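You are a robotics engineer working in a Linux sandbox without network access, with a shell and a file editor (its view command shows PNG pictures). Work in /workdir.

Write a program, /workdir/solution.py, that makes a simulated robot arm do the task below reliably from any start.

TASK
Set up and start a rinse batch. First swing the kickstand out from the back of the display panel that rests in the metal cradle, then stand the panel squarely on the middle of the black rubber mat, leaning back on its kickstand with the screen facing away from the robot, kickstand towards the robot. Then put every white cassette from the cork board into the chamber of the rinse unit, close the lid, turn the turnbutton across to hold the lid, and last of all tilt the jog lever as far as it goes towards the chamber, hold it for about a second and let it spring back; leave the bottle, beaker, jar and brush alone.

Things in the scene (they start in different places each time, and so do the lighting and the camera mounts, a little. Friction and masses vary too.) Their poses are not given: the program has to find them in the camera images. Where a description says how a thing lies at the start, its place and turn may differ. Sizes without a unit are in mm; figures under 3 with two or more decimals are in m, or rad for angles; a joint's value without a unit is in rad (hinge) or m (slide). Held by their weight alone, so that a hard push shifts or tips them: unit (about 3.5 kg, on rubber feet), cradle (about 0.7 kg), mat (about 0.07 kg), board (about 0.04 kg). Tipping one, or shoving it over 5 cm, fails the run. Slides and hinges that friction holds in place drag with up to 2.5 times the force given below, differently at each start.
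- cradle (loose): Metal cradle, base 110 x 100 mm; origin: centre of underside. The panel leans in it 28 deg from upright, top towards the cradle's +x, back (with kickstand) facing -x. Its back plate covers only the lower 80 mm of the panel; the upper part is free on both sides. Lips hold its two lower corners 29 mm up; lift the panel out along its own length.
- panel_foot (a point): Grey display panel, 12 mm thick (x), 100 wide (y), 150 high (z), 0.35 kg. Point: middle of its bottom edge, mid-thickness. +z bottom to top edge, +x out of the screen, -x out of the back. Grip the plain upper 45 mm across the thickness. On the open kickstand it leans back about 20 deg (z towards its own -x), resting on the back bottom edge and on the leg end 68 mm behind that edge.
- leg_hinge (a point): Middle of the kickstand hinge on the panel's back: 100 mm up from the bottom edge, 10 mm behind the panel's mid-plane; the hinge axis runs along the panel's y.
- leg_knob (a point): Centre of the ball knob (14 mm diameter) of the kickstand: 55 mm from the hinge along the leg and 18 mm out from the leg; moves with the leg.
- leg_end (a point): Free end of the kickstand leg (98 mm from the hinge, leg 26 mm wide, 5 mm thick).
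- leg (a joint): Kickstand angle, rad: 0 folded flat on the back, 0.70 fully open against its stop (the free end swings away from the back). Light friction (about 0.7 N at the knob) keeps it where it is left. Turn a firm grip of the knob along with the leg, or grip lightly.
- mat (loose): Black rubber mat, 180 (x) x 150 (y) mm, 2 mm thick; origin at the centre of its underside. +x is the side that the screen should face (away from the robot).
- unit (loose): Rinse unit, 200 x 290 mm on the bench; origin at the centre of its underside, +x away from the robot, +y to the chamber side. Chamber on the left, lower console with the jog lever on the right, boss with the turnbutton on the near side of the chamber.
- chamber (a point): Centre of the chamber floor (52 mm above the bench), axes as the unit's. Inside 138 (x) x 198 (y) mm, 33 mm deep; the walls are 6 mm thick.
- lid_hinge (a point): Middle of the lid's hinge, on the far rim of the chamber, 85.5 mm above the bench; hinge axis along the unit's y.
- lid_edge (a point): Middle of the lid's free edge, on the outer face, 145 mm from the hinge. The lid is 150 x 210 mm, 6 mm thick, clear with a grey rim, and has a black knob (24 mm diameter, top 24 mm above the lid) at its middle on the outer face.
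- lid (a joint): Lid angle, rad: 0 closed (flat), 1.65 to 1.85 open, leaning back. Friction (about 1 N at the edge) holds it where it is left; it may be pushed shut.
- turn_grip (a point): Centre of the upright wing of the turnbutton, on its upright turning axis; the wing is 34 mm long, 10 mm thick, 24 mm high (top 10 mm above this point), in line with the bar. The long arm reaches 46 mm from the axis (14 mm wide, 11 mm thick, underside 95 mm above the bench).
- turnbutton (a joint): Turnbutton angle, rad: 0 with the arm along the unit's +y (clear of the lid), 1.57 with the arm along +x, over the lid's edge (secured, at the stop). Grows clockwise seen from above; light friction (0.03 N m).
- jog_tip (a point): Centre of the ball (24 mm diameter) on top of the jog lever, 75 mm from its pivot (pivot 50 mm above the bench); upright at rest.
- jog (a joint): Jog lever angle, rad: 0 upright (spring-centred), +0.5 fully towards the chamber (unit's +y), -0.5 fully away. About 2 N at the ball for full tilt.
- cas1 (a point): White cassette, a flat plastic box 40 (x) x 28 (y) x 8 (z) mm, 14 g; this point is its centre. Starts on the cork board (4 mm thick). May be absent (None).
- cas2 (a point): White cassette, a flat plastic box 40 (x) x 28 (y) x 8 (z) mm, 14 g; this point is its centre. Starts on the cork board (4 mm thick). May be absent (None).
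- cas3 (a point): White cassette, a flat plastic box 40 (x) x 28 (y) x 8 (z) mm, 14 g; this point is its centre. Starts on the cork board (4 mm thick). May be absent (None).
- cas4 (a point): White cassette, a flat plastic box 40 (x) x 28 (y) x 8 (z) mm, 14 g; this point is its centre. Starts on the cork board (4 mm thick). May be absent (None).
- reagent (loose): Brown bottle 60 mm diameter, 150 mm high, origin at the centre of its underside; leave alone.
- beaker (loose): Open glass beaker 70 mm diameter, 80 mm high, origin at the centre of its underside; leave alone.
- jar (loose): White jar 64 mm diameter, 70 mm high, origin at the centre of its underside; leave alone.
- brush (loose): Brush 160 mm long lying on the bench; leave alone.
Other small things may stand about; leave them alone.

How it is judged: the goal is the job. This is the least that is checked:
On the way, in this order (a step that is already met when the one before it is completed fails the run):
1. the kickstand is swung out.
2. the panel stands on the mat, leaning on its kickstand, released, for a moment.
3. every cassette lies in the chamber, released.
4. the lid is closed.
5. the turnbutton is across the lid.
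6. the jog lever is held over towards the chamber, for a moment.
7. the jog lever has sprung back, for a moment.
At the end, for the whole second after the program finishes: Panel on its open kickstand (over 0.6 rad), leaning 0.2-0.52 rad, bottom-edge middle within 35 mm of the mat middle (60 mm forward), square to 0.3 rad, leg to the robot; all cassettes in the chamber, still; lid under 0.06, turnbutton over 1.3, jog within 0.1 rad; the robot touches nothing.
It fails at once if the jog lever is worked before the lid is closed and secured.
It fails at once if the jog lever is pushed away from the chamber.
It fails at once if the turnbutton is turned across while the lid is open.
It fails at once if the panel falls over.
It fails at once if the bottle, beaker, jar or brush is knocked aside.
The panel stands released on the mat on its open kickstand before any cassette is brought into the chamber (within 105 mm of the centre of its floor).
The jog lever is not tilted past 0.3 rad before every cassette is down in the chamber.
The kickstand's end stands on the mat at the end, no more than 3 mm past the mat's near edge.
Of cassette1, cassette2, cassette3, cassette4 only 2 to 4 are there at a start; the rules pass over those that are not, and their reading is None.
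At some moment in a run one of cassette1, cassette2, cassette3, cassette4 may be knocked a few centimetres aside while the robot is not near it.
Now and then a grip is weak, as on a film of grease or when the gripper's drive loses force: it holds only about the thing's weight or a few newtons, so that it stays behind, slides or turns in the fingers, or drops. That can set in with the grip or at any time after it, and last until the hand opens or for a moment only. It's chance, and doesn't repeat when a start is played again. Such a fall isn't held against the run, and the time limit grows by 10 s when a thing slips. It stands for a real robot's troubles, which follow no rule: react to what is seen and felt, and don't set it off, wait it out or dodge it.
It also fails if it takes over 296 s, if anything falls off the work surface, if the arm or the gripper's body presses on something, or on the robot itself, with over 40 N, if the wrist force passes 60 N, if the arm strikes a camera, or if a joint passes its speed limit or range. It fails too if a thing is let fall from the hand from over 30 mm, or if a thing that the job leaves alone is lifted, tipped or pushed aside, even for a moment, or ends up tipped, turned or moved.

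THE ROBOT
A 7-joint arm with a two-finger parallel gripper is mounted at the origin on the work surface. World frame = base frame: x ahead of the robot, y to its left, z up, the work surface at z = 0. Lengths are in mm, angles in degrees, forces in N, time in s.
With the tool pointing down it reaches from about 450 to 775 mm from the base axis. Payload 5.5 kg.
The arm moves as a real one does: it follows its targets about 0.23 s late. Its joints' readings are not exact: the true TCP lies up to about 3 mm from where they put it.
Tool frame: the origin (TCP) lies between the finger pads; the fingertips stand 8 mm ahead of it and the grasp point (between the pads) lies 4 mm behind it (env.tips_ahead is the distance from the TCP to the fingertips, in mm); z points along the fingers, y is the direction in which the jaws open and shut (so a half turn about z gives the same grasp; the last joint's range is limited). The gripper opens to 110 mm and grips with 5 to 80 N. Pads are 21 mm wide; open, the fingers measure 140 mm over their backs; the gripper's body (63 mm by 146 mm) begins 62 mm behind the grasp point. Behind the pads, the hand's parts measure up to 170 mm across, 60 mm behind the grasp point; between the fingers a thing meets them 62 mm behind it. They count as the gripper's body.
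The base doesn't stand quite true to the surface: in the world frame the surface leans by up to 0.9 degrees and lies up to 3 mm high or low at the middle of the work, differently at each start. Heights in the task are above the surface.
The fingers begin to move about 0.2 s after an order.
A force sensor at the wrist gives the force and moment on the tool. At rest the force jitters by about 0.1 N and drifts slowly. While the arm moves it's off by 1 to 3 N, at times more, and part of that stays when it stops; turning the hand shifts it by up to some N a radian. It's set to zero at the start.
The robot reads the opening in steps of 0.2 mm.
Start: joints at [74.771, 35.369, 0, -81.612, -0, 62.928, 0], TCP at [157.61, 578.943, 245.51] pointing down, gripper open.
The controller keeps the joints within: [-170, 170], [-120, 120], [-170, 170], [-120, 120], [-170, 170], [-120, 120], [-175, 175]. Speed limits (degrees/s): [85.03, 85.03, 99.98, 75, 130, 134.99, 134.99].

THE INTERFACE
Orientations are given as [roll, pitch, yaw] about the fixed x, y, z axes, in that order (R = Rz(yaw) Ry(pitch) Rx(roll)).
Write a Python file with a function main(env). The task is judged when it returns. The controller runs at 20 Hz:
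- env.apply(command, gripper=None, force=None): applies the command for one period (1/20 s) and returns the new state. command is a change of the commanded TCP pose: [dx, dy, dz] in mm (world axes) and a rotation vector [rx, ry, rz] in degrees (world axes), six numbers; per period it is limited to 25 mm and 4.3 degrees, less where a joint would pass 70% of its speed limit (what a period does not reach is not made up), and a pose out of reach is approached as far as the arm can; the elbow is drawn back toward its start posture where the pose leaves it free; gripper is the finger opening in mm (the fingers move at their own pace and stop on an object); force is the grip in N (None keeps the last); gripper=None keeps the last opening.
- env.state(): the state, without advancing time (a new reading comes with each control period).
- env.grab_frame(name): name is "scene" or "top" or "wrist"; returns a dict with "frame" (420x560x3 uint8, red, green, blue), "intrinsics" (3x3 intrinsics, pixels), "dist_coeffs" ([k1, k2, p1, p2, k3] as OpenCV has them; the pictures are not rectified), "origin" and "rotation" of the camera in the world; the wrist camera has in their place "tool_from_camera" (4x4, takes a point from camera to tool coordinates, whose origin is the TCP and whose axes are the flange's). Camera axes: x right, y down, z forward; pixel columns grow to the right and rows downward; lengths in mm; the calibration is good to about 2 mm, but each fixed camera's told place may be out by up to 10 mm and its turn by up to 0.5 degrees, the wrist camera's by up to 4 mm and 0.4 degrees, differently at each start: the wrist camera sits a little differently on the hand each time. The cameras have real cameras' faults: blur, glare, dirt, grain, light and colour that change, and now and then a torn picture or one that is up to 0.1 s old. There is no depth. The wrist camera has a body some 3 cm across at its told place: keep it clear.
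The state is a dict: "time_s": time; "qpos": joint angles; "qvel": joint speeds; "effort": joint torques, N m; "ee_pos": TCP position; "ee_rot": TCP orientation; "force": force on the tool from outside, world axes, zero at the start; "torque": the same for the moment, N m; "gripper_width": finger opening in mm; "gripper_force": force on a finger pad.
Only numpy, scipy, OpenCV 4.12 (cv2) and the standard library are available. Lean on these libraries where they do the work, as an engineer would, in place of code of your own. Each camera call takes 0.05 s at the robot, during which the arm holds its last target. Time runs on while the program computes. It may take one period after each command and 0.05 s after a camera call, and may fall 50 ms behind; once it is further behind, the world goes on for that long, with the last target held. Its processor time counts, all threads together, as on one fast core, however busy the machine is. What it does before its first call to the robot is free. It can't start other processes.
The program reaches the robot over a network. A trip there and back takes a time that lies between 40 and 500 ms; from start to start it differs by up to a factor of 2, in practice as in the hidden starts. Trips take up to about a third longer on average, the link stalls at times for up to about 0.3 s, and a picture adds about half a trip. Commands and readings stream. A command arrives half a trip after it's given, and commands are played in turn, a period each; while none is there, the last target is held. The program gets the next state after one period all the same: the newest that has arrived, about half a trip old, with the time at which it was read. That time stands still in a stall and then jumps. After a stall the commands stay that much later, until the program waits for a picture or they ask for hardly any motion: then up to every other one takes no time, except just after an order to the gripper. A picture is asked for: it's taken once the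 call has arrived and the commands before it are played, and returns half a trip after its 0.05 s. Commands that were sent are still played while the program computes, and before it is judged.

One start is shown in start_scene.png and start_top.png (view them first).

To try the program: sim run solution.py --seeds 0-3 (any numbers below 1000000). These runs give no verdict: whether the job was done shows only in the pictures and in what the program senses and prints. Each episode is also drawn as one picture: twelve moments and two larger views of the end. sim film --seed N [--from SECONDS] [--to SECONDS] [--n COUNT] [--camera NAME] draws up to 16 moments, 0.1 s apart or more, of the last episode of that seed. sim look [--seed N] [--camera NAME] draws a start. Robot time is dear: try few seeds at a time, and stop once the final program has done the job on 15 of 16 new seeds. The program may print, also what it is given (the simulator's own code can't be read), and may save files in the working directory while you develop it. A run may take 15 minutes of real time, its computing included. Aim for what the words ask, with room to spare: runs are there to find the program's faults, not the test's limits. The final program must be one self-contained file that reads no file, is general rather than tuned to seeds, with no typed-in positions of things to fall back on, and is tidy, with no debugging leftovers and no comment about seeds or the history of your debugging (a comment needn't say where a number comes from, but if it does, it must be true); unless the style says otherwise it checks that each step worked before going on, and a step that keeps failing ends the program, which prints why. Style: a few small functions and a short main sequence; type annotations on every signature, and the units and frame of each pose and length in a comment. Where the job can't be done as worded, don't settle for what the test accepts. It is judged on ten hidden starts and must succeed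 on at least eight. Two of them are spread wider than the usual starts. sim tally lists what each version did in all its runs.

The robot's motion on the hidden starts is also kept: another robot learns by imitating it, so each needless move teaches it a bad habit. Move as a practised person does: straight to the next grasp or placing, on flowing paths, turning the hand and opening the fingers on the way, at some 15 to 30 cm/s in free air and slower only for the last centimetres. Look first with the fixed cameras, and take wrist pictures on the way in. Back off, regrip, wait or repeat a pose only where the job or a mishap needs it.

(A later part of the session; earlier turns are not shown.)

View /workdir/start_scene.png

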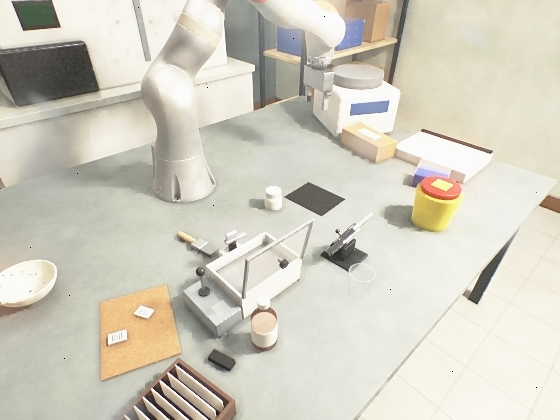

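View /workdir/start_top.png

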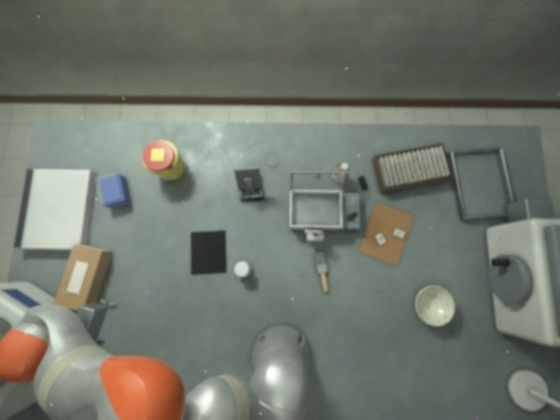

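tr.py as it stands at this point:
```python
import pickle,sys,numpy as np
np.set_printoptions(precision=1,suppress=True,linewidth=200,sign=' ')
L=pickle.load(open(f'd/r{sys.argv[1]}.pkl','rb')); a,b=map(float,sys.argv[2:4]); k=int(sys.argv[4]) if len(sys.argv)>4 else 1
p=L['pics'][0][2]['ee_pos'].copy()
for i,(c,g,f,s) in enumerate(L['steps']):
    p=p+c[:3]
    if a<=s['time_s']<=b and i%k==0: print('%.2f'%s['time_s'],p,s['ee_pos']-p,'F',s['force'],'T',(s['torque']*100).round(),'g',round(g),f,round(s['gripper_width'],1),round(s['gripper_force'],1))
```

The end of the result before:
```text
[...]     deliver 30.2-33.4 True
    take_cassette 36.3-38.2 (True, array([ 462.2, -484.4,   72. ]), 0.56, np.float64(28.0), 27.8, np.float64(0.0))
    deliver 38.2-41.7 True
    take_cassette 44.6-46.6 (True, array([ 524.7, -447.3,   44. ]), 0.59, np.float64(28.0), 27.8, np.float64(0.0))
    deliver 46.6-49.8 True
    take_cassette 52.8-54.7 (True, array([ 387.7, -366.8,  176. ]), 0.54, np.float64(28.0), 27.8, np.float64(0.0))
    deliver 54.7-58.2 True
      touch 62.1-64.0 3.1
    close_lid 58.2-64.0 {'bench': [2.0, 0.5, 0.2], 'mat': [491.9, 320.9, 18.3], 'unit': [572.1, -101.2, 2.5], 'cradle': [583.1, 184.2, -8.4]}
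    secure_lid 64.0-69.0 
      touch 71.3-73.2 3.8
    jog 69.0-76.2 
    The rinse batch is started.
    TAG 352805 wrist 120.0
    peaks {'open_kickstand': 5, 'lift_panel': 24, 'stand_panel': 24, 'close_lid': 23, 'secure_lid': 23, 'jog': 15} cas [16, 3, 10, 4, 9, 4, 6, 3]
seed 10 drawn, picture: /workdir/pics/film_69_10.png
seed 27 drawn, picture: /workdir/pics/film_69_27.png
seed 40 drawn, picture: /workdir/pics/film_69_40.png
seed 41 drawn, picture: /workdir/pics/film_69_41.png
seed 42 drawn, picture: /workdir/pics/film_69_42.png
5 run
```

```bash
cd /workdir && python3 tr.py 41 9.5 13 | cut -c1-130; echo; python3 tr.py 40 12.2 17.5 | cut -c1-130; sim film --seed 41 --from 9.6 --to 12.6 --n 8
```

View /workdir/pics/film_69_41.png

```text
9.51 [ 494.8  397.5  109.5] [ 0.1  0.   2.3] F [-1.3 -0.5 -1.6] T [-23.  71.  -2.] g 44 6 13.2 6.0
9.56 [ 494.8  397.5  109.5] [-0.1 -0.   1.7] F [-2.  -0.7 -1.5] T [-26.  81.  -2.] g 44 6 13.2 6.0
9.61 [ 494.8  397.5  109.5] [-0.1 -0.1  1.2] F [-1.8 -0.7 -1.3] T [-25.  80.  -2.] g 44 6 13.2 6.0
9.65 [ 494.8  397.5  109.5] [-0.1  0.   0.9] F [ 0.4 -0.  -0.1] T [-10.  35.  -1.] g 44 6 19.9 0.0
9.70 [ 494.8  397.5  111.1] [ 0.  -0.  -0.9] F [ 0.1  0.1 -0.2] T [-10.  36.  -1.] g 44 6 34.0 0.0
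9.75 [ 494.8  397.5  113.6] [ 0.  -0.  -3.6] F [ 0.3 -0.1 -0.2] T [-11.  35.  -0.] g 44 6 40.5 0.0
9.75 [ 494.8  397.5  118.6] [ 0.  -0.  -8.6] F [ 0.3 -0.1 -0.2] T [-11.  35.  -0.] g 44 6 40.5 0.0
9.75 [ 494.8  397.5  125.5] [  0.   -0.  -15.6] F [ 0.3 -0.1 -0.2] T [-11.  35.  -0.] g 44 6 40.5 0.0
9.92 [ 494.8  397.5  134.5] [ -0.1  -0.  -24.8] F [ 0.1  0.  -0.4] T [-11.  36.  -1.] g 44 6 43.9 0.0
9.97 [ 495.   397.6  144.7] [ -0.2  -0.1 -34.4] F [-0.  -0.  -0.3] T [-10.  36.   0.] g 44 6 43.9 0.0
10.02 [ 495.8  397.8  153.4] [ -1.1  -0.4 -41.9] F [ 0.  -0.3 -0.7] T [-11.  37.  -1.] g 44 6 43.9 0.0
10.05 [ 497.2  398.3  159.6] [ -2.5  -0.9 -46.8] F [ 0.1 -0.1 -0.9] T [-11.  38.  -1.] g 56 6 43.9 0.0
10.05 [ 499.2  399.   163.9] [ -4.6  -1.6 -51. ] F [ 0.1 -0.1 -0.9] T [-11.  38.  -1.] g 56 6 43.9 0.0
10.17 [ 501.7  399.8  165.7] [ -7.   -2.2 -43.1] F [ 0.5 -0.9 -0.8] T [-10.  38.  -1.] g 56 6 43.9 0.0
10.21 [ 504.2  400.6  166.4] [ -9.4  -3.  -38.4] F [-0.4  0.1 -0.4] T [-11.  38.  -2.] g 56 6 43.9 0.0
10.26 [ 506.8  401.5  166.9] [-11.7  -3.6 -32. ] F [-1.1  0.3 -1.1] T [-10.  38.  -1.] g 56 6 43.9 0.0
10.32 [ 509.5  402.3  167.4] [-13.7  -4.2 -24.6] F [-1.3 -1.   1. ] T [-10.  37.  -0.] g 56 6 43.9 0.0
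10.37 [ 512.3  403.3  167.9] [-15.4  -4.7 -19.1] F [-0.9  0.3  0.5] T [-10.  36.  -1.] g 56 6 44.6 0.0
10.42 [ 515.2  404.2  168.5] [-16.9  -5.1 -14.8] F [-0.9 -0.2  0.3] T [-10.  34.  -1.] g 56 6 51.5 0.0
10.47 [ 518.2  405.2  169.1] [-18.2  -5.6 -11.7] F [-1.   0.1  0.2] T [-12.  32.  -1.] g 56 6 54.4 0.0
10.52 [ 521.3  406.2  169.7] [-19.3  -5.9  -9.5] F [-0.6 -0.6 -0.2] T [-13.  30.  -1.] g 56 6 55.6 0.0
10.56 [ 524.6  407.3  170.3] [-20.7  -6.4  -8.5] F [-0.1 -0.7 -0.1] T [-14.  27.  -1.] g 56 6 55.8 0.0
10.61 [ 527.9  408.4  170.9] [-21.7  -6.7  -7.5] F [-0.1 -1.   0.1] T [-14.  24.  -1.] g 56 6 56.0 0.0
10.66 [ 531.4  409.5  171.6] [-22.7  -7.   -6.9] F [-0.1 -0.1 -0.2] T [-16.  21.  -1.] g 56 6 56.0 0.0
10.72 [ 535.   410.7  172.3] [-23.2  -7.1  -6.6] F [-0.3  0.3  0.6] T [-18.  19.  -0.] g 56 6 56.0 0.0
10.77 [ 538.6  411.9  173. ] [-24.1  -7.4  -6.4] F [ 0.3  0.1  0.3] T [-19.  14.  -1.] g 56 6 56.0 0.0
10.82 [ 542.3  413.1  173.7] [-24.8  -7.5  -6.3] F [ 0.2 -0.9  0.3] T [-19.  11.  -0.] g 56 6 56.0 0.0
10.86 [ 545.8  414.3  174.4] [-25.8  -7.7  -6.4] F [-0.3 -1.6 -0.1] T [-21.   7.  -0.] g 56 6 56.0 0.0
10.91 [ 549.2  415.4  175. ] [-26.   -7.7  -6.4] F [-0.4 -0.7  0.1] T [-22.   5.  -0.] g 56 6 56.0 0.0
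10.96 [ 552.5  416.4  175.7] [-26.1  -7.5  -6.3] F [-0.9 -0.8  0.4] T [-24.   1.  -0.] g 56 6 56.0 0.0
11.01 [ 555.6  417.5  176.3] [-25.8  -7.4  -6.2] F [-0.6 -1.   0.7] T [-24.  -4.   0.] g 56 6 56.0 0.0
11.05 [ 558.7  418.5  176.9] [-26.   -7.3  -6.3] F [-0.1 -0.6 -0.1] T [-26.  -7.  -0.] g 56 6 56.0 0.0
11.11 [ 561.6  419.5  177.4] [-24.9  -6.7  -6. ] F [ 0.8 -1.2  0.5] T [-27. -13.  -0.] g 56 6 56.0 0.0
11.16 [ 564.5  420.4  178. ] [-24.3  -6.5  -5.8] F [ 0.9  0.1  0.4] T [-28. -18.   0.] g 56 6 56.0 0.0
11.21 [ 567.2  421.3  178.5] [-23.5  -6.2  -5.6] F [ 0.5  0.7  0.4] T [-30. -21.   0.] g 56 6 56.0 0.0
11.27 [ 569.9  422.2  179. ] [-22.3  -5.7  -5.2] F [-1.2 -1.1  1.4] T [-51.  -0.   3.] g 56 6 56.0 0.7
11.32 [ 572.4  423.   179.5] [-21.6  -5.4  -4.9] F [-4.6 -2.8  3.7] T [-76.  46.  11.] g 56 6 56.0 2.0
11.36 [ 574.8  423.8  180. ] [-21.3  -5.3  -4.7] F [-2.1 -2.1  3. ] T [-47.  11.   8.] g 56 6 56.0 1.7
11.40 [ 577.1  424.5  180.4] [-21.   -5.2  -4.6] F [-1.9 -1.8  2.6] T [-48.  10.   8.] g 56 6 56.0 1.6
11.45 [ 579.3  425.3  180.8] [-20.   -5.   -4.3] F [-2.6 -1.7  2.7] T [-50.   7.  11.] g 56 6 56.0 1.5
11.51 [ 581.4  425.9  181.2] [-18.7  -4.5  -3.9] F [-1.9 -0.6  2.5] T [-51.   3.  11.] g 56 6 56.0 1.3
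11.56 [ 583.3  426.6  181.6] [-17.8  -4.3  -3.6] F [-1.  -1.   1.4] T [-53.  -1.  12.] g 56 6 56.0 1.1
11.62 [ 585.2  427.2  182. ] [-16.5  -4.   -3.3] F [-1.8 -1.4  1.5] T [-55.  -8.  12.] g 56 6 56.0 0.9
11.67 [ 586.9  427.8  182.3] [-15.6  -3.7  -3.1] F [-1.6 -0.6  0.7] T [-56. -14.  12.] g 56 6 56.0 0.8
11.72 [ 588.5  428.3  182.6] [-14.7  -3.5  -2.9] F [-1.9 -1.6  1.5] T [-60. -13.  14.] g 56 6 56.0 0.9
11.76 [ 590.   428.8  182.9] [-14.2  -3.4  -2.7] F [-2.3 -0.9  1.1] T [-61. -12.  17.] g 56 6 56.0 1.0
11.81 [ 591.4  429.2  183.2] [-13.3  -3.1  -2.5] F [-2.  -1.1  1. ] T [-60. -19.  16.] g 56 6 56.0 0.8
11.86 [ 592.6  429.7  183.4] [-12.5  -2.9  -2.3] F [-1.8 -1.   0.5] T [-61. -22.  17.] g 56 6 56.0 0.8
11.91 [ 593.8  430.   183.6] [-11.5  -2.7  -2.1] F [-2.2 -0.6  0.4] T [-63. -20.  18.] g 56 6 56.0 0.9
11.97 [ 594.9  430.4  183.8] [-10.4  -2.4  -1.9] F [-2.2 -1.1  1.7] T [-63. -25.  19.] g 56 6 56.0 0.8
12.02 [ 595.3  430.4  183.8] [-8.9 -1.9 -1.4] F [-2.1 -1.5  0.9] T [-64. -28.  19.] g 56 6 56.0 0.8
12.06 [ 593.5  429.5  182.4] [-5.7 -0.5  0.2] F [-1.9 -1.4  0.7] T [-65. -28.  20.] g 56 6 56.0 0.8
12.12 [ 592.   428.8  179.3] [-2.3  0.7  3.7] F [-2.3 -1.3  1.1] T [-65. -31.  20.] g 56 6 56.0 0.8
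12.17 [ 591.1  428.6  174.8] [ 0.   1.4  8.4] F [-2.8 -1.7  0.3] T [-66. -33.  21.] g 56 6 56.0 0.8
12.22 [ 590.7  428.7  169.6] [  1.6   1.6  13.8] F [-2.  -1.4  0.9] T [-67. -36.  20.] g 56 6 56.0 0.8
12.26 [ 590.5  428.8  165.4] [  2.6   1.6  18.1] F [-1.3 -1.6  1.4] T [-63. -43.  16.] g 56 6 56.0 0.9
12.32 [ 588.6  428.2  161.8] [  4.7   2.1  21.3] F [ 0.4 -3.1  6.3] T [-51. -38.  16.] g 56 6 56.0 3.0
12.37 [ 586.3  427.4  157.1] [  7.    2.6  25.1] F [ 4.3 -5.2 22.3] T [23. -3.  4.] g 56 6 56.0 10.1
12.42 [ 583.8  426.5  152.3] [  9.4   3.3  28.7] F [12.2 -4.  46.3] T [210.  27. -56.] g 56 6 55.1 19.0
12.46 [ 581.7  425.8  148.1] [ 11.8   4.1  31.6] F [ 15.8   2.   57.2] T [ 399.   41. -129.] g 56 6 52.0 21.6
12.51 [ 580.   425.2  144.8] [ 13.2   4.7  32.4] F [ 16.4   5.   59.1] T [ 464.   81. -154.] g 56 6 42.6 21.7
12.56 [ 582.2  426.   150.2] [ 10.    3.8  23.5] F [ 14.1   6.3  55.5] T [ 434.  128. -144.] g 56 6 28.0 20.4
12.62 [ 584.4  426.8  155.6] [  6.2   2.6  13.5] F [ 13.5   5.4  54. ] T [ 402.  184. -139.] g 56 6 7.8 19.7

12.22 [ 517.4  444.2  129.5] [  8.4   3.9  16.4] F [-0.3  0.4 -0.2] T [-19. -82.   1.] g 56 6 56.0 0.0
12.28 [ 517.4  444.2  129.5] [  6.5   3.   12.6] F [ 0.3 -0.1 -0. ] T [-18. -83.   0.] g 52 8 56.0 0.0
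12.32 [ 517.4  444.2  129.5] [  5.2   2.5  10.1] F [ 0.4 -0.3 -0.3] T [-19. -82.   1.] g 48 8 56.0 0.0
12.38 [ 517.4  444.2  129.5] [ 3.6  1.7  7. ] F [ 0.5 -0.6 -0.6] T [-18. -83.   1.] g 44 8 56.0 0.0
12.43 [ 517.4  444.2  129.5] [ 2.5  1.2  4.9] F [-0.  -0.5 -0.7] T [-19. -82.   1.] g 40 8 56.0 0.0
12.48 [ 517.4  444.2  129.5] [ 1.7  0.9  3.4] F [ 0.2 -0.1 -0.7] T [-20. -83.   1.] g 36 8 56.0 0.0
12.53 [ 517.4  444.2  129.5] [ 1.2  0.5  2.2] F [ 0.1 -0.2 -0.6] T [-19. -83.   1.] g 32 8 54.9 0.0
12.57 [ 517.4  444.2  129.5] [ 0.8  0.5  1.6] F [ 0.1  0.  -0.3] T [-18. -82.   0.] g 28 8 52.6 0.0
12.63 [ 517.4  444.2  129.5] [ 0.5  0.3  1. ] F [ 0.3 -0.2 -0.2] T [-18. -83.   1.] g 24 8 48.2 0.0
12.68 [ 517.4  444.2  129.5] [ 0.3  0.2  0.7] F [-0.1 -0.  -0.1] T [-18. -83.   1.] g 20 8 44.4 0.0
12.73 [ 517.4  444.2  129.5] [ 0.2  0.1  0.4] F [ 0.1 -0.2 -0.1] T [-18. -83.   1.] g 16 8 40.3 0.0
12.78 [ 517.4  444.2  129.5] [ 0.1  0.1  0.3] F [ 0.1 -0.3  0.2] T [-18. -83.   0.] g 12 8 37.2 0.0
12.82 [ 517.4  444.2  129.5] [ 0.1  0.   0.2] F [ 0.2 -0.2  0. ] T [-18. -83.  -0.] g 8 8 33.4 0.0
12.88 [ 517.4  444.2  129.5] [ 0.   0.   0.1] F [ 0.2 -0.1  0. ] T [-18. -82.   0.] g 0 8 28.4 0.0
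12.93 [ 517.4  444.2  129.5] [ 0.  -0.   0.1] F [ 0.1 -0.2  0. ] T [-18. -82.   1.] g 0 8 24.4 0.0
12.98 [ 517.4  444.2  129.5] [ 0.   0.   0.1] F [ 0.2 -0.1  0. ] T [-18. -83.   0.] g 0 8 20.4 0.0
13.03 [ 517.4  444.2  129.5] [ 0.  0.  0.] F [ 0.6  0.1 -0.1] T [-20. -73.   2.] g 0 8 17.2 0.6
13.07 [ 517.4  444.2  129.5] [-0.2 -0.1  0.5] F [-7.1 -4.2 21. ] T [-41. 274.  57.] g 0 8 13.7 8.4
13.13 [ 517.4  444.2  129.5] [-0.2  0.   0.8] F [-4.2 -2.4 14.6] T [-31. 165.  36.] g 0 8 12.5 8.2
13.18 [ 517.4  444.2  129.5] [-0.2  0.   0.8] F [-4.  -2.3 15. ] T [-29. 165.  34.] g 0 8 12.5 8.2
13.22 [ 518.1  444.5  130.9] [-0.9 -0.3 -0.6] F [-3.9 -2.3 15. ] T [-29. 165.  34.] g 0 40 12.5 8.2
13.28 [ 519.2  444.9  132.9] [-2.  -0.7 -2.6] F [-7.6 -4.  20.6] T [-50. 307.  53.] g 0 40 12.1 40.4
13.33 [ 520.7  445.6  135.9] [-3.3 -1.4 -6.1] F [ 0.9  0.7  0.7] T [ -7. -73.  -8.] g 0 40 11.9 19.7
13.38 [ 522.2  446.3  139. ] [-4.8 -2.  -9.2] F [-2.2 -0.7 -1. ] T [-34. -47.  13.] g 0 40 11.9 18.1
13.43 [ 523.8  446.9  142.1] [ -6.1  -2.7 -11.9] F [-1.8 -1.1 -1.3] T [-36. -52.  13.] g 0 40 11.9 18.0
13.48 [ 525.3  447.6  145.1] [ -7.1  -3.1 -14. ] F [-1.9 -1.5 -1.5] T [-36. -52.  14.] g 0 40 11.9 17.9
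13.53 [ 526.8  448.3  148.2] [ -7.8  -3.5 -15.5] F [-2.2 -1.1 -1.3] T [-35. -52.  14.] g 0 40 11.9 17.9
13.58 [ 528.4  448.9  151.3] [ -8.4  -3.7 -16.6] F [-2.  -0.4 -1.5] T [-35. -53.  15.] g 0 40 11.9 17.9
13.62 [ 529.9  449.6  154.3] [ -8.9  -3.9 -17.7] F [-1.8 -0.8 -1.3] T [-35. -52.  14.] g 0 40 11.9 17.9
13.68 [ 531.5  450.3  157.4] [ -8.9  -3.9 -17.8] F [-2.4 -1.5 -1.5] T [-35. -52.  14.] g 0 40 11.9 17.9
13.72 [ 533.   451.   160.5] [ -9.3  -4.1 -18.6] F [-2.1 -1.1 -1.3] T [-35. -52.  14.] g 0 40 11.9 17.9
13.78 [ 534.8  451.8  164.1] [ -9.5  -4.1 -19. ] F [-2.5 -1.1 -0.9] T [-34. -54.  14.] g 0 40 11.9 17.9
13.83 [ 537.2  452.8  168.8] [-10.3  -4.5 -20.7] F [-2.1 -1.4 -0.4] T [-33. -56.  13.] g 0 40 11.9 17.9
13.88 [ 539.4  453.8  173.2] [-11.   -4.8 -22.2] F [-1.5 -0.8 -0.8] T [-33. -59.  12.] g 0 40 11.9 17.9
13.93 [ 541.3  454.6  177.5] [-11.3  -4.9 -23.4] F [-1.4 -0.5 -1.5] T [-31. -63.  11.] g 0 40 11.9 17.9
13.98 [ 541.7  454.5  182.2] [ -9.9  -4.1 -24.7] F [-1.5 -1.  -1.3] T [-30. -68.  10.] g 0 40 11.9 17.9
14.03 [ 541.4  454.2  188.1] [ -7.8  -2.9 -27. ] F [-0.9 -0.7 -1.3] T [-29. -71.   9.] g 0 40 11.6 17.9
14.07 [ 541.   453.8  195.9] [ -5.7  -1.8 -31.6] F [-1.1 -0.4 -1.5] T [-28. -73.   9.] g 0 40 10.8 17.9
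14.13 [ 540.3  453.4  205.5] [ -2.9  -0.4 -36.5] F [ 0.5 -0.  -0.7] T [-17. -86.  -0.] g 0 40 4.0 0.0
14.18 [ 540.3  453.4  205.5] [ -1.6   0.1 -32.1] F [ 0.8 -0.5 -1. ] T [-17. -87.  -1.] g 56 40 1.3 0.0
14.23 [ 540.3  453.4  205.5] [ -0.7   0.4 -27.1] F [ 1.  -0.6 -1.4] T [-18. -88.  -0.] g 56 40 0.4 0.0
14.28 [ 540.3  453.4  205.5] [ -0.3   0.5 -22.3] F [ 1.1 -0.5 -0.9] T [-18. -85.  -0.] g 56 40 0.4 0.0
14.32 [ 540.3  453.4  205.5] [ -0.1   0.4 -16.5] F [ 0.4  0.3  0.9] T [-17. -80.   0.] g 56 40 0.4 0.0
14.38 [ 540.3  453.4  205.5] [  0.1   0.4 -11.5] F [ 0.   0.2  1.1] T [-17. -79.   1.] g 56 40 0.4 0.0
14.43 [ 540.3  453.4  205.5] [ 0.2  0.3 -7.4] F [ 0.5  0.3  0.7] T [-17. -79.   0.] g 56 40 2.0 0.0
14.48 [ 540.3  453.4  205.5] [ 0.1  0.2 -5. ] F [ 0.1 -0.   0.4] T [-18. -81.   1.] g 56 40 14.8 0.0
14.53 [ 540.4  453.5  204.3] [-0.   0.1 -2.2] F [ 0.2  0.3  0.2] T [-18. -80.   0.] g 56 40 32.7 0.0
14.58 [ 540.7  453.5  201.5] [-0.2 -0.   1.7] F [ 0.4 -0.3 -0. ] T [-19. -81.   1.] g 56 40 47.7 0.0
14.63 [ 541.1  453.7  196.5] [-0.7 -0.2  7.5] F [ 0.4 -0.3  0.1] T [-18. -81.   1.] g 56 40 53.1 0.0
14.68 [ 541.5  453.9  190.1] [-1.1 -0.4 14.2] F [ 0.3 -0.3  0.2] T [-18. -80.   0.] g 56 40 54.9 0.0
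14.73 [ 541.7  454.2  184.6] [-1.2 -0.7 19.6] F [ 0.2 -0.1  0.6] T [-18. -79.  -0.] g 56 40 55.6 0.0
14.78 [ 541.8  454.7  179.2] [-1.2 -1.2 23.8] F [ 0.2 -0.2  0.9] T [-18. -78.   1.] g 56 40 55.8 0.0
14.83 [ 540.3  454.2  175. ] [ 0.5 -0.6 25.7] F [-0.3 -0.4  1. ] T [-17. -79.   1.] g 56 40 56.0 0.0
14.88 [ 538.2  453.3  170.9] [  2.8   0.4  26.5] F [-0.5 -0.5  0.5] T [-18. -80.   1.] g 56 40 56.0 0.0
14.93 [ 535.9  452.2  166.2] [  5.3   1.7  27.2] F [ 0.1 -0.5  0.4] T [-18. -82.  -0.] g 56 40 56.0 0.0
14.98 [ 533.5  451.2  161.4] [  7.8   2.9  27.5] F [ 1.2 -0.1  0.6] T [-18. -85.  -1.] g 56 40 56.0 0.0
15.03 [ 531.1  450.1  156.6] [  9.8   3.9  27.8] F [ 1.2 -0.3  0.7] T [-17. -85.   0.] g 56 40 56.0 0.0
15.08 [ 529.   449.2  152.4] [ 11.    4.7  27.5] F [ 0.6  0.4  0.8] T [-17. -84.  -1.] g 56 40 56.0 0.0
15.13 [ 527.3  448.5  149.2] [ 11.5   5.   26.3] F [ 0.6  1.   0.6] T [-17. -84.  -0.] g 56 40 56.0 0.0
15.17 [ 525.8  447.8  146.1] [ 12.    5.3  26.3] F [ 0.5  0.4  1.5] T [-17. -84.  -1.] g 56 40 56.0 0.0
15.23 [ 524.2  447.1  143. ] [ 11.2   5.1  23.3] F [ 0.2  0.4  0.3] T [-18. -83.  -0.] g 56 40 56.0 0.0
15.28 [ 522.7  446.5  139.9] [ 11.2   5.1  22.8] F [ 0.3 -0.5 -0.5] T [-17. -83.   1.] g 56 40 56.0 0.0
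15.33 [ 521.2  445.8  136.9] [ 10.6   4.8  21.1] F [ 0.3 -0.2 -0.8] T [-18. -83.   0.] g 56 40 56.0 0.0
15.38 [ 519.6  445.1  133.8] [ 10.3   4.7  20.4] F [-0.  -0.2 -0.2] T [-18. -83.   0.] g 56 40 56.0 0.0
15.43 [ 518.2  444.5  131. ] [ 10.2   4.7  20.1] F [ 0.1 -0.2 -0.4] T [-18. -82.   1.] g 56 40 56.0 0.0
15.47 [ 517.6  444.2  129.8] [  9.4   4.3  18.4] F [-0.4  0.1  0.1] T [-19. -83.   0.] g 56 40 56.0 0.0
15.53 [ 517.4  444.2  129.5] [  7.4   3.4  14.3] F [-0.2 -0.4  0. ] T [-18. -83.   0.] g 56 40 56.0 0.0
15.58 [ 517.4  444.2  129.5] [  5.8   2.7  11.2] F [-0.6 -0.2 -0.3] T [-18. -83.   1.] g 52 8 56.0 0.0
15.63 [ 517.4  444.2  129.5] [ 4.3  2.   8.2] F [-0.1 -0.9 -1.1] T [-19. -83.   1.] g 48 8 56.0 0.0
15.68 [ 517.4  444.2  129.5] [ 3.   1.4  5.8] F [ 0.1 -0.5 -0.6] T [-19. -83.   1.] g 44 8 56.0 0.0
15.73 [ 517.4  444.2  129.5] [ 2.1  1.   4. ] F [-0.3 -0.4 -0.4] T [-18. -83.   1.] g 40 8 56.0 0.0
15.78 [ 517.4  444.2  129.5] [ 1.5  0.7  2.8] F [ 0.3 -0.2 -0.6] T [-18. -83.   1.] g 36 8 56.0 0.0
15.83 [ 517.4  444.2  129.5] [ 1.   0.5  1.8] F [-0.1 -0.1 -0.4] T [-18. -83.   1.] g 32 8 54.9 0.0
15.87 [ 517.4  444.2  129.5] [ 0.8  0.4  1.4] F [ 0.  -0.3 -0.2] T [-18. -83.   1.] g 28 8 53.5 0.0
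15.93 [ 517.4  444.2  129.5] [ 0.5  0.2  0.9] F [-0.  -0.3 -0.4] T [-18. -83.   1.] g 24 8 49.1 0.0
15.98 [ 517.4  444.2  129.5] [ 0.3  0.1  0.5] F [-0.1 -0.2 -0.4] T [-19. -83.   1.] g 20 8 44.4 0.0
16.03 [ 517.4  444.2  129.5] [ 0.2  0.1  0.4] F [ 0.1 -0.3 -0.3] T [-18. -83.   1.] g 16 8 40.3 0.0
16.08 [ 517.4  444.2  129.5] [ 0.1  0.1  0.2] F [ 0.  -0.1 -0.1] T [-19. -83.   1.] g 12 8 36.5 0.0
16.13 [ 517.4  444.2  129.5] [ 0.1  0.   0.1] F [ 0.  -0.2  0.1] T [-18. -83.   1.] g 8 8 32.5 0.0
16.18 [ 517.4  444.2  129.5] [ 0.   0.   0.1] F [-0.1 -0.2 -0. ] T [-19. -83.   1.] g 0 8 28.4 0.0
16.23 [ 517.4  444.2  129.5] [ 0.  -0.   0.1] F [ 0.1 -0.2  0.1] T [-18. -83.   1.] g 0 8 24.4 0.0
16.27 [ 517.4  444.2  129.5] [ 0.  0.  0.] F [ 0.1 -0.2 -0.1] T [-18. -83.   0.] g 0 8 21.3 0.0
16.33 [ 517.4  444.2  129.5] [ 0. -0.  0.] F [-0.  -0.1  0. ] T [-18. -83.   0.] g 0 8 16.4 0.0
16.38 [ 517.4  444.2  129.5] [ 0.  0.  0.] F [ 0.8  0.2 -0.5] T [ -11. -115.  -10.] g 0 8 12.5 1.4
16.43 [ 517.4  444.2  129.5] [ 0. -0. -0.] F [ 0.8  0.2 -0.2] T [-12. -94.  -4.] g 0 8 11.9 8.0
16.48 [ 517.4  444.2  129.5] [ 0.  0.  0.] F [ 0.7  0.3 -0.2] T [-13. -93.  -3.] g 0 8 11.9 8.0
16.53 [ 517.4  444.2  129.5] [ 0. -0. -0.] F [ 0.8  0.3 -0.1] T [-13. -92.  -4.] g 0 8 11.9 8.0
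16.58 [ 518.1  444.5  130.9] [-0.7 -0.3 -1.4] F [ 0.8  0.3 -0.1] T [-12. -93.  -4.] g 0 40 11.9 8.0
16.63 [ 519.2  444.9  132.9] [-1.6 -0.8 -3.4] F [ 0.7  0.2  0.1] T [-13. -88.  -3.] g 0 40 11.9 40.0
16.68 [ 520.7  445.6  135.9] [-3.2 -1.4 -6.5] F [ 0.4  0.3 -0.9] T [-15. -92.  -2.] g 0 40 11.9 40.0
16.73 [ 522.2  446.3  139. ] [-4.7 -2.1 -9.4] F [-1.1 -0.4 -4.6] T [ -32. -110.    7.] g 0 40 11.9 40.0
16.78 [ 523.8  446.9  142.1] [ -6.   -2.7 -12.1] F [-0.7 -0.6 -4.9] T [ -35. -115.    8.] g 0 40 11.9 40.0
16.83 [ 525.3  447.6  145.1] [ -7.1  -3.1 -14.2] F [-1.  -0.9 -4.6] T [ -35. -115.    9.] g 0 40 11.9 40.0
16.88 [ 526.8  448.3  148.2] [ -7.8  -3.4 -15.7] F [-1.2 -0.3 -4.6] T [ -36. -111.   10.] g 0 40 11.9 40.0
16.93 [ 528.4  448.9  151.3] [ -8.3  -3.7 -16.7] F [-1.4 -0.7 -4.2] T [ -38. -104.   11.] g 0 40 11.9 40.0
16.98 [ 529.9  449.6  154.3] [ -8.7  -3.8 -17.5] F [-1.5 -0.2 -3.7] T [-38. -99.  13.] g 0 40 11.9 40.0
17.03 [ 531.5  450.3  157.4] [ -8.9  -3.9 -18. ] F [-1.1 -1.  -3.7] T [-39. -99.  11.] g 0 40 11.9 40.0
17.08 [ 533.   451.   160.5] [ -9.   -4.  -18.3] F [-0.8 -0.4 -4.1] T [-39. -99.  11.] g 0 40 11.9 40.0
17.13 [ 534.8  451.8  164.1] [ -9.4  -4.1 -19.1] F [-0.8 -0.9 -4.6] T [ -38. -100.   11.] g 0 40 11.9 40.0
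17.18 [ 537.2  452.8  168.8] [-10.3  -4.5 -20.8] F [-1.2 -1.  -4.6] T [-40. -99.  12.] g 0 40 11.9 40.0
17.23 [ 539.4  453.8  173.2] [-11.   -4.8 -22.3] F [-1.1 -1.6 -4.2] T [-40. -99.  11.] g 0 40 11.9 40.0
17.27 [ 541.3  454.6  177.5] [-11.6  -5.  -24. ] F [-1.  -1.  -4.2] T [ -40. -100.   11.] g 0 40 11.9 40.0
17.33 [ 541.7  454.5  182.2] [-10.   -4.1 -24.9] F [-1.9 -0.8 -3.7] T [ -40. -101.   11.] g 0 40 11.9 40.0
17.37 [ 541.4  454.2  188.1] [ -8.5  -3.2 -28.4] F [-2.2 -0.5 -3.5] T [ -39. -101.   12.] g 0 40 11.9 40.0
17.43 [ 541.   453.8  195.9] [ -5.4  -1.6 -31. ] F [-1.3 -0.7 -4.1] T [ -37. -104.    9.] g 0 40 11.9 40.0
17.48 [ 540.3  453.4  205.5] [ -3.   -0.4 -36.6] F [ 0.4  0.1 -4.2] T [ -24. -142.   -1.] g 0 40 11.9 40.0
picture: /workdir/pics/part_3_41.png
```

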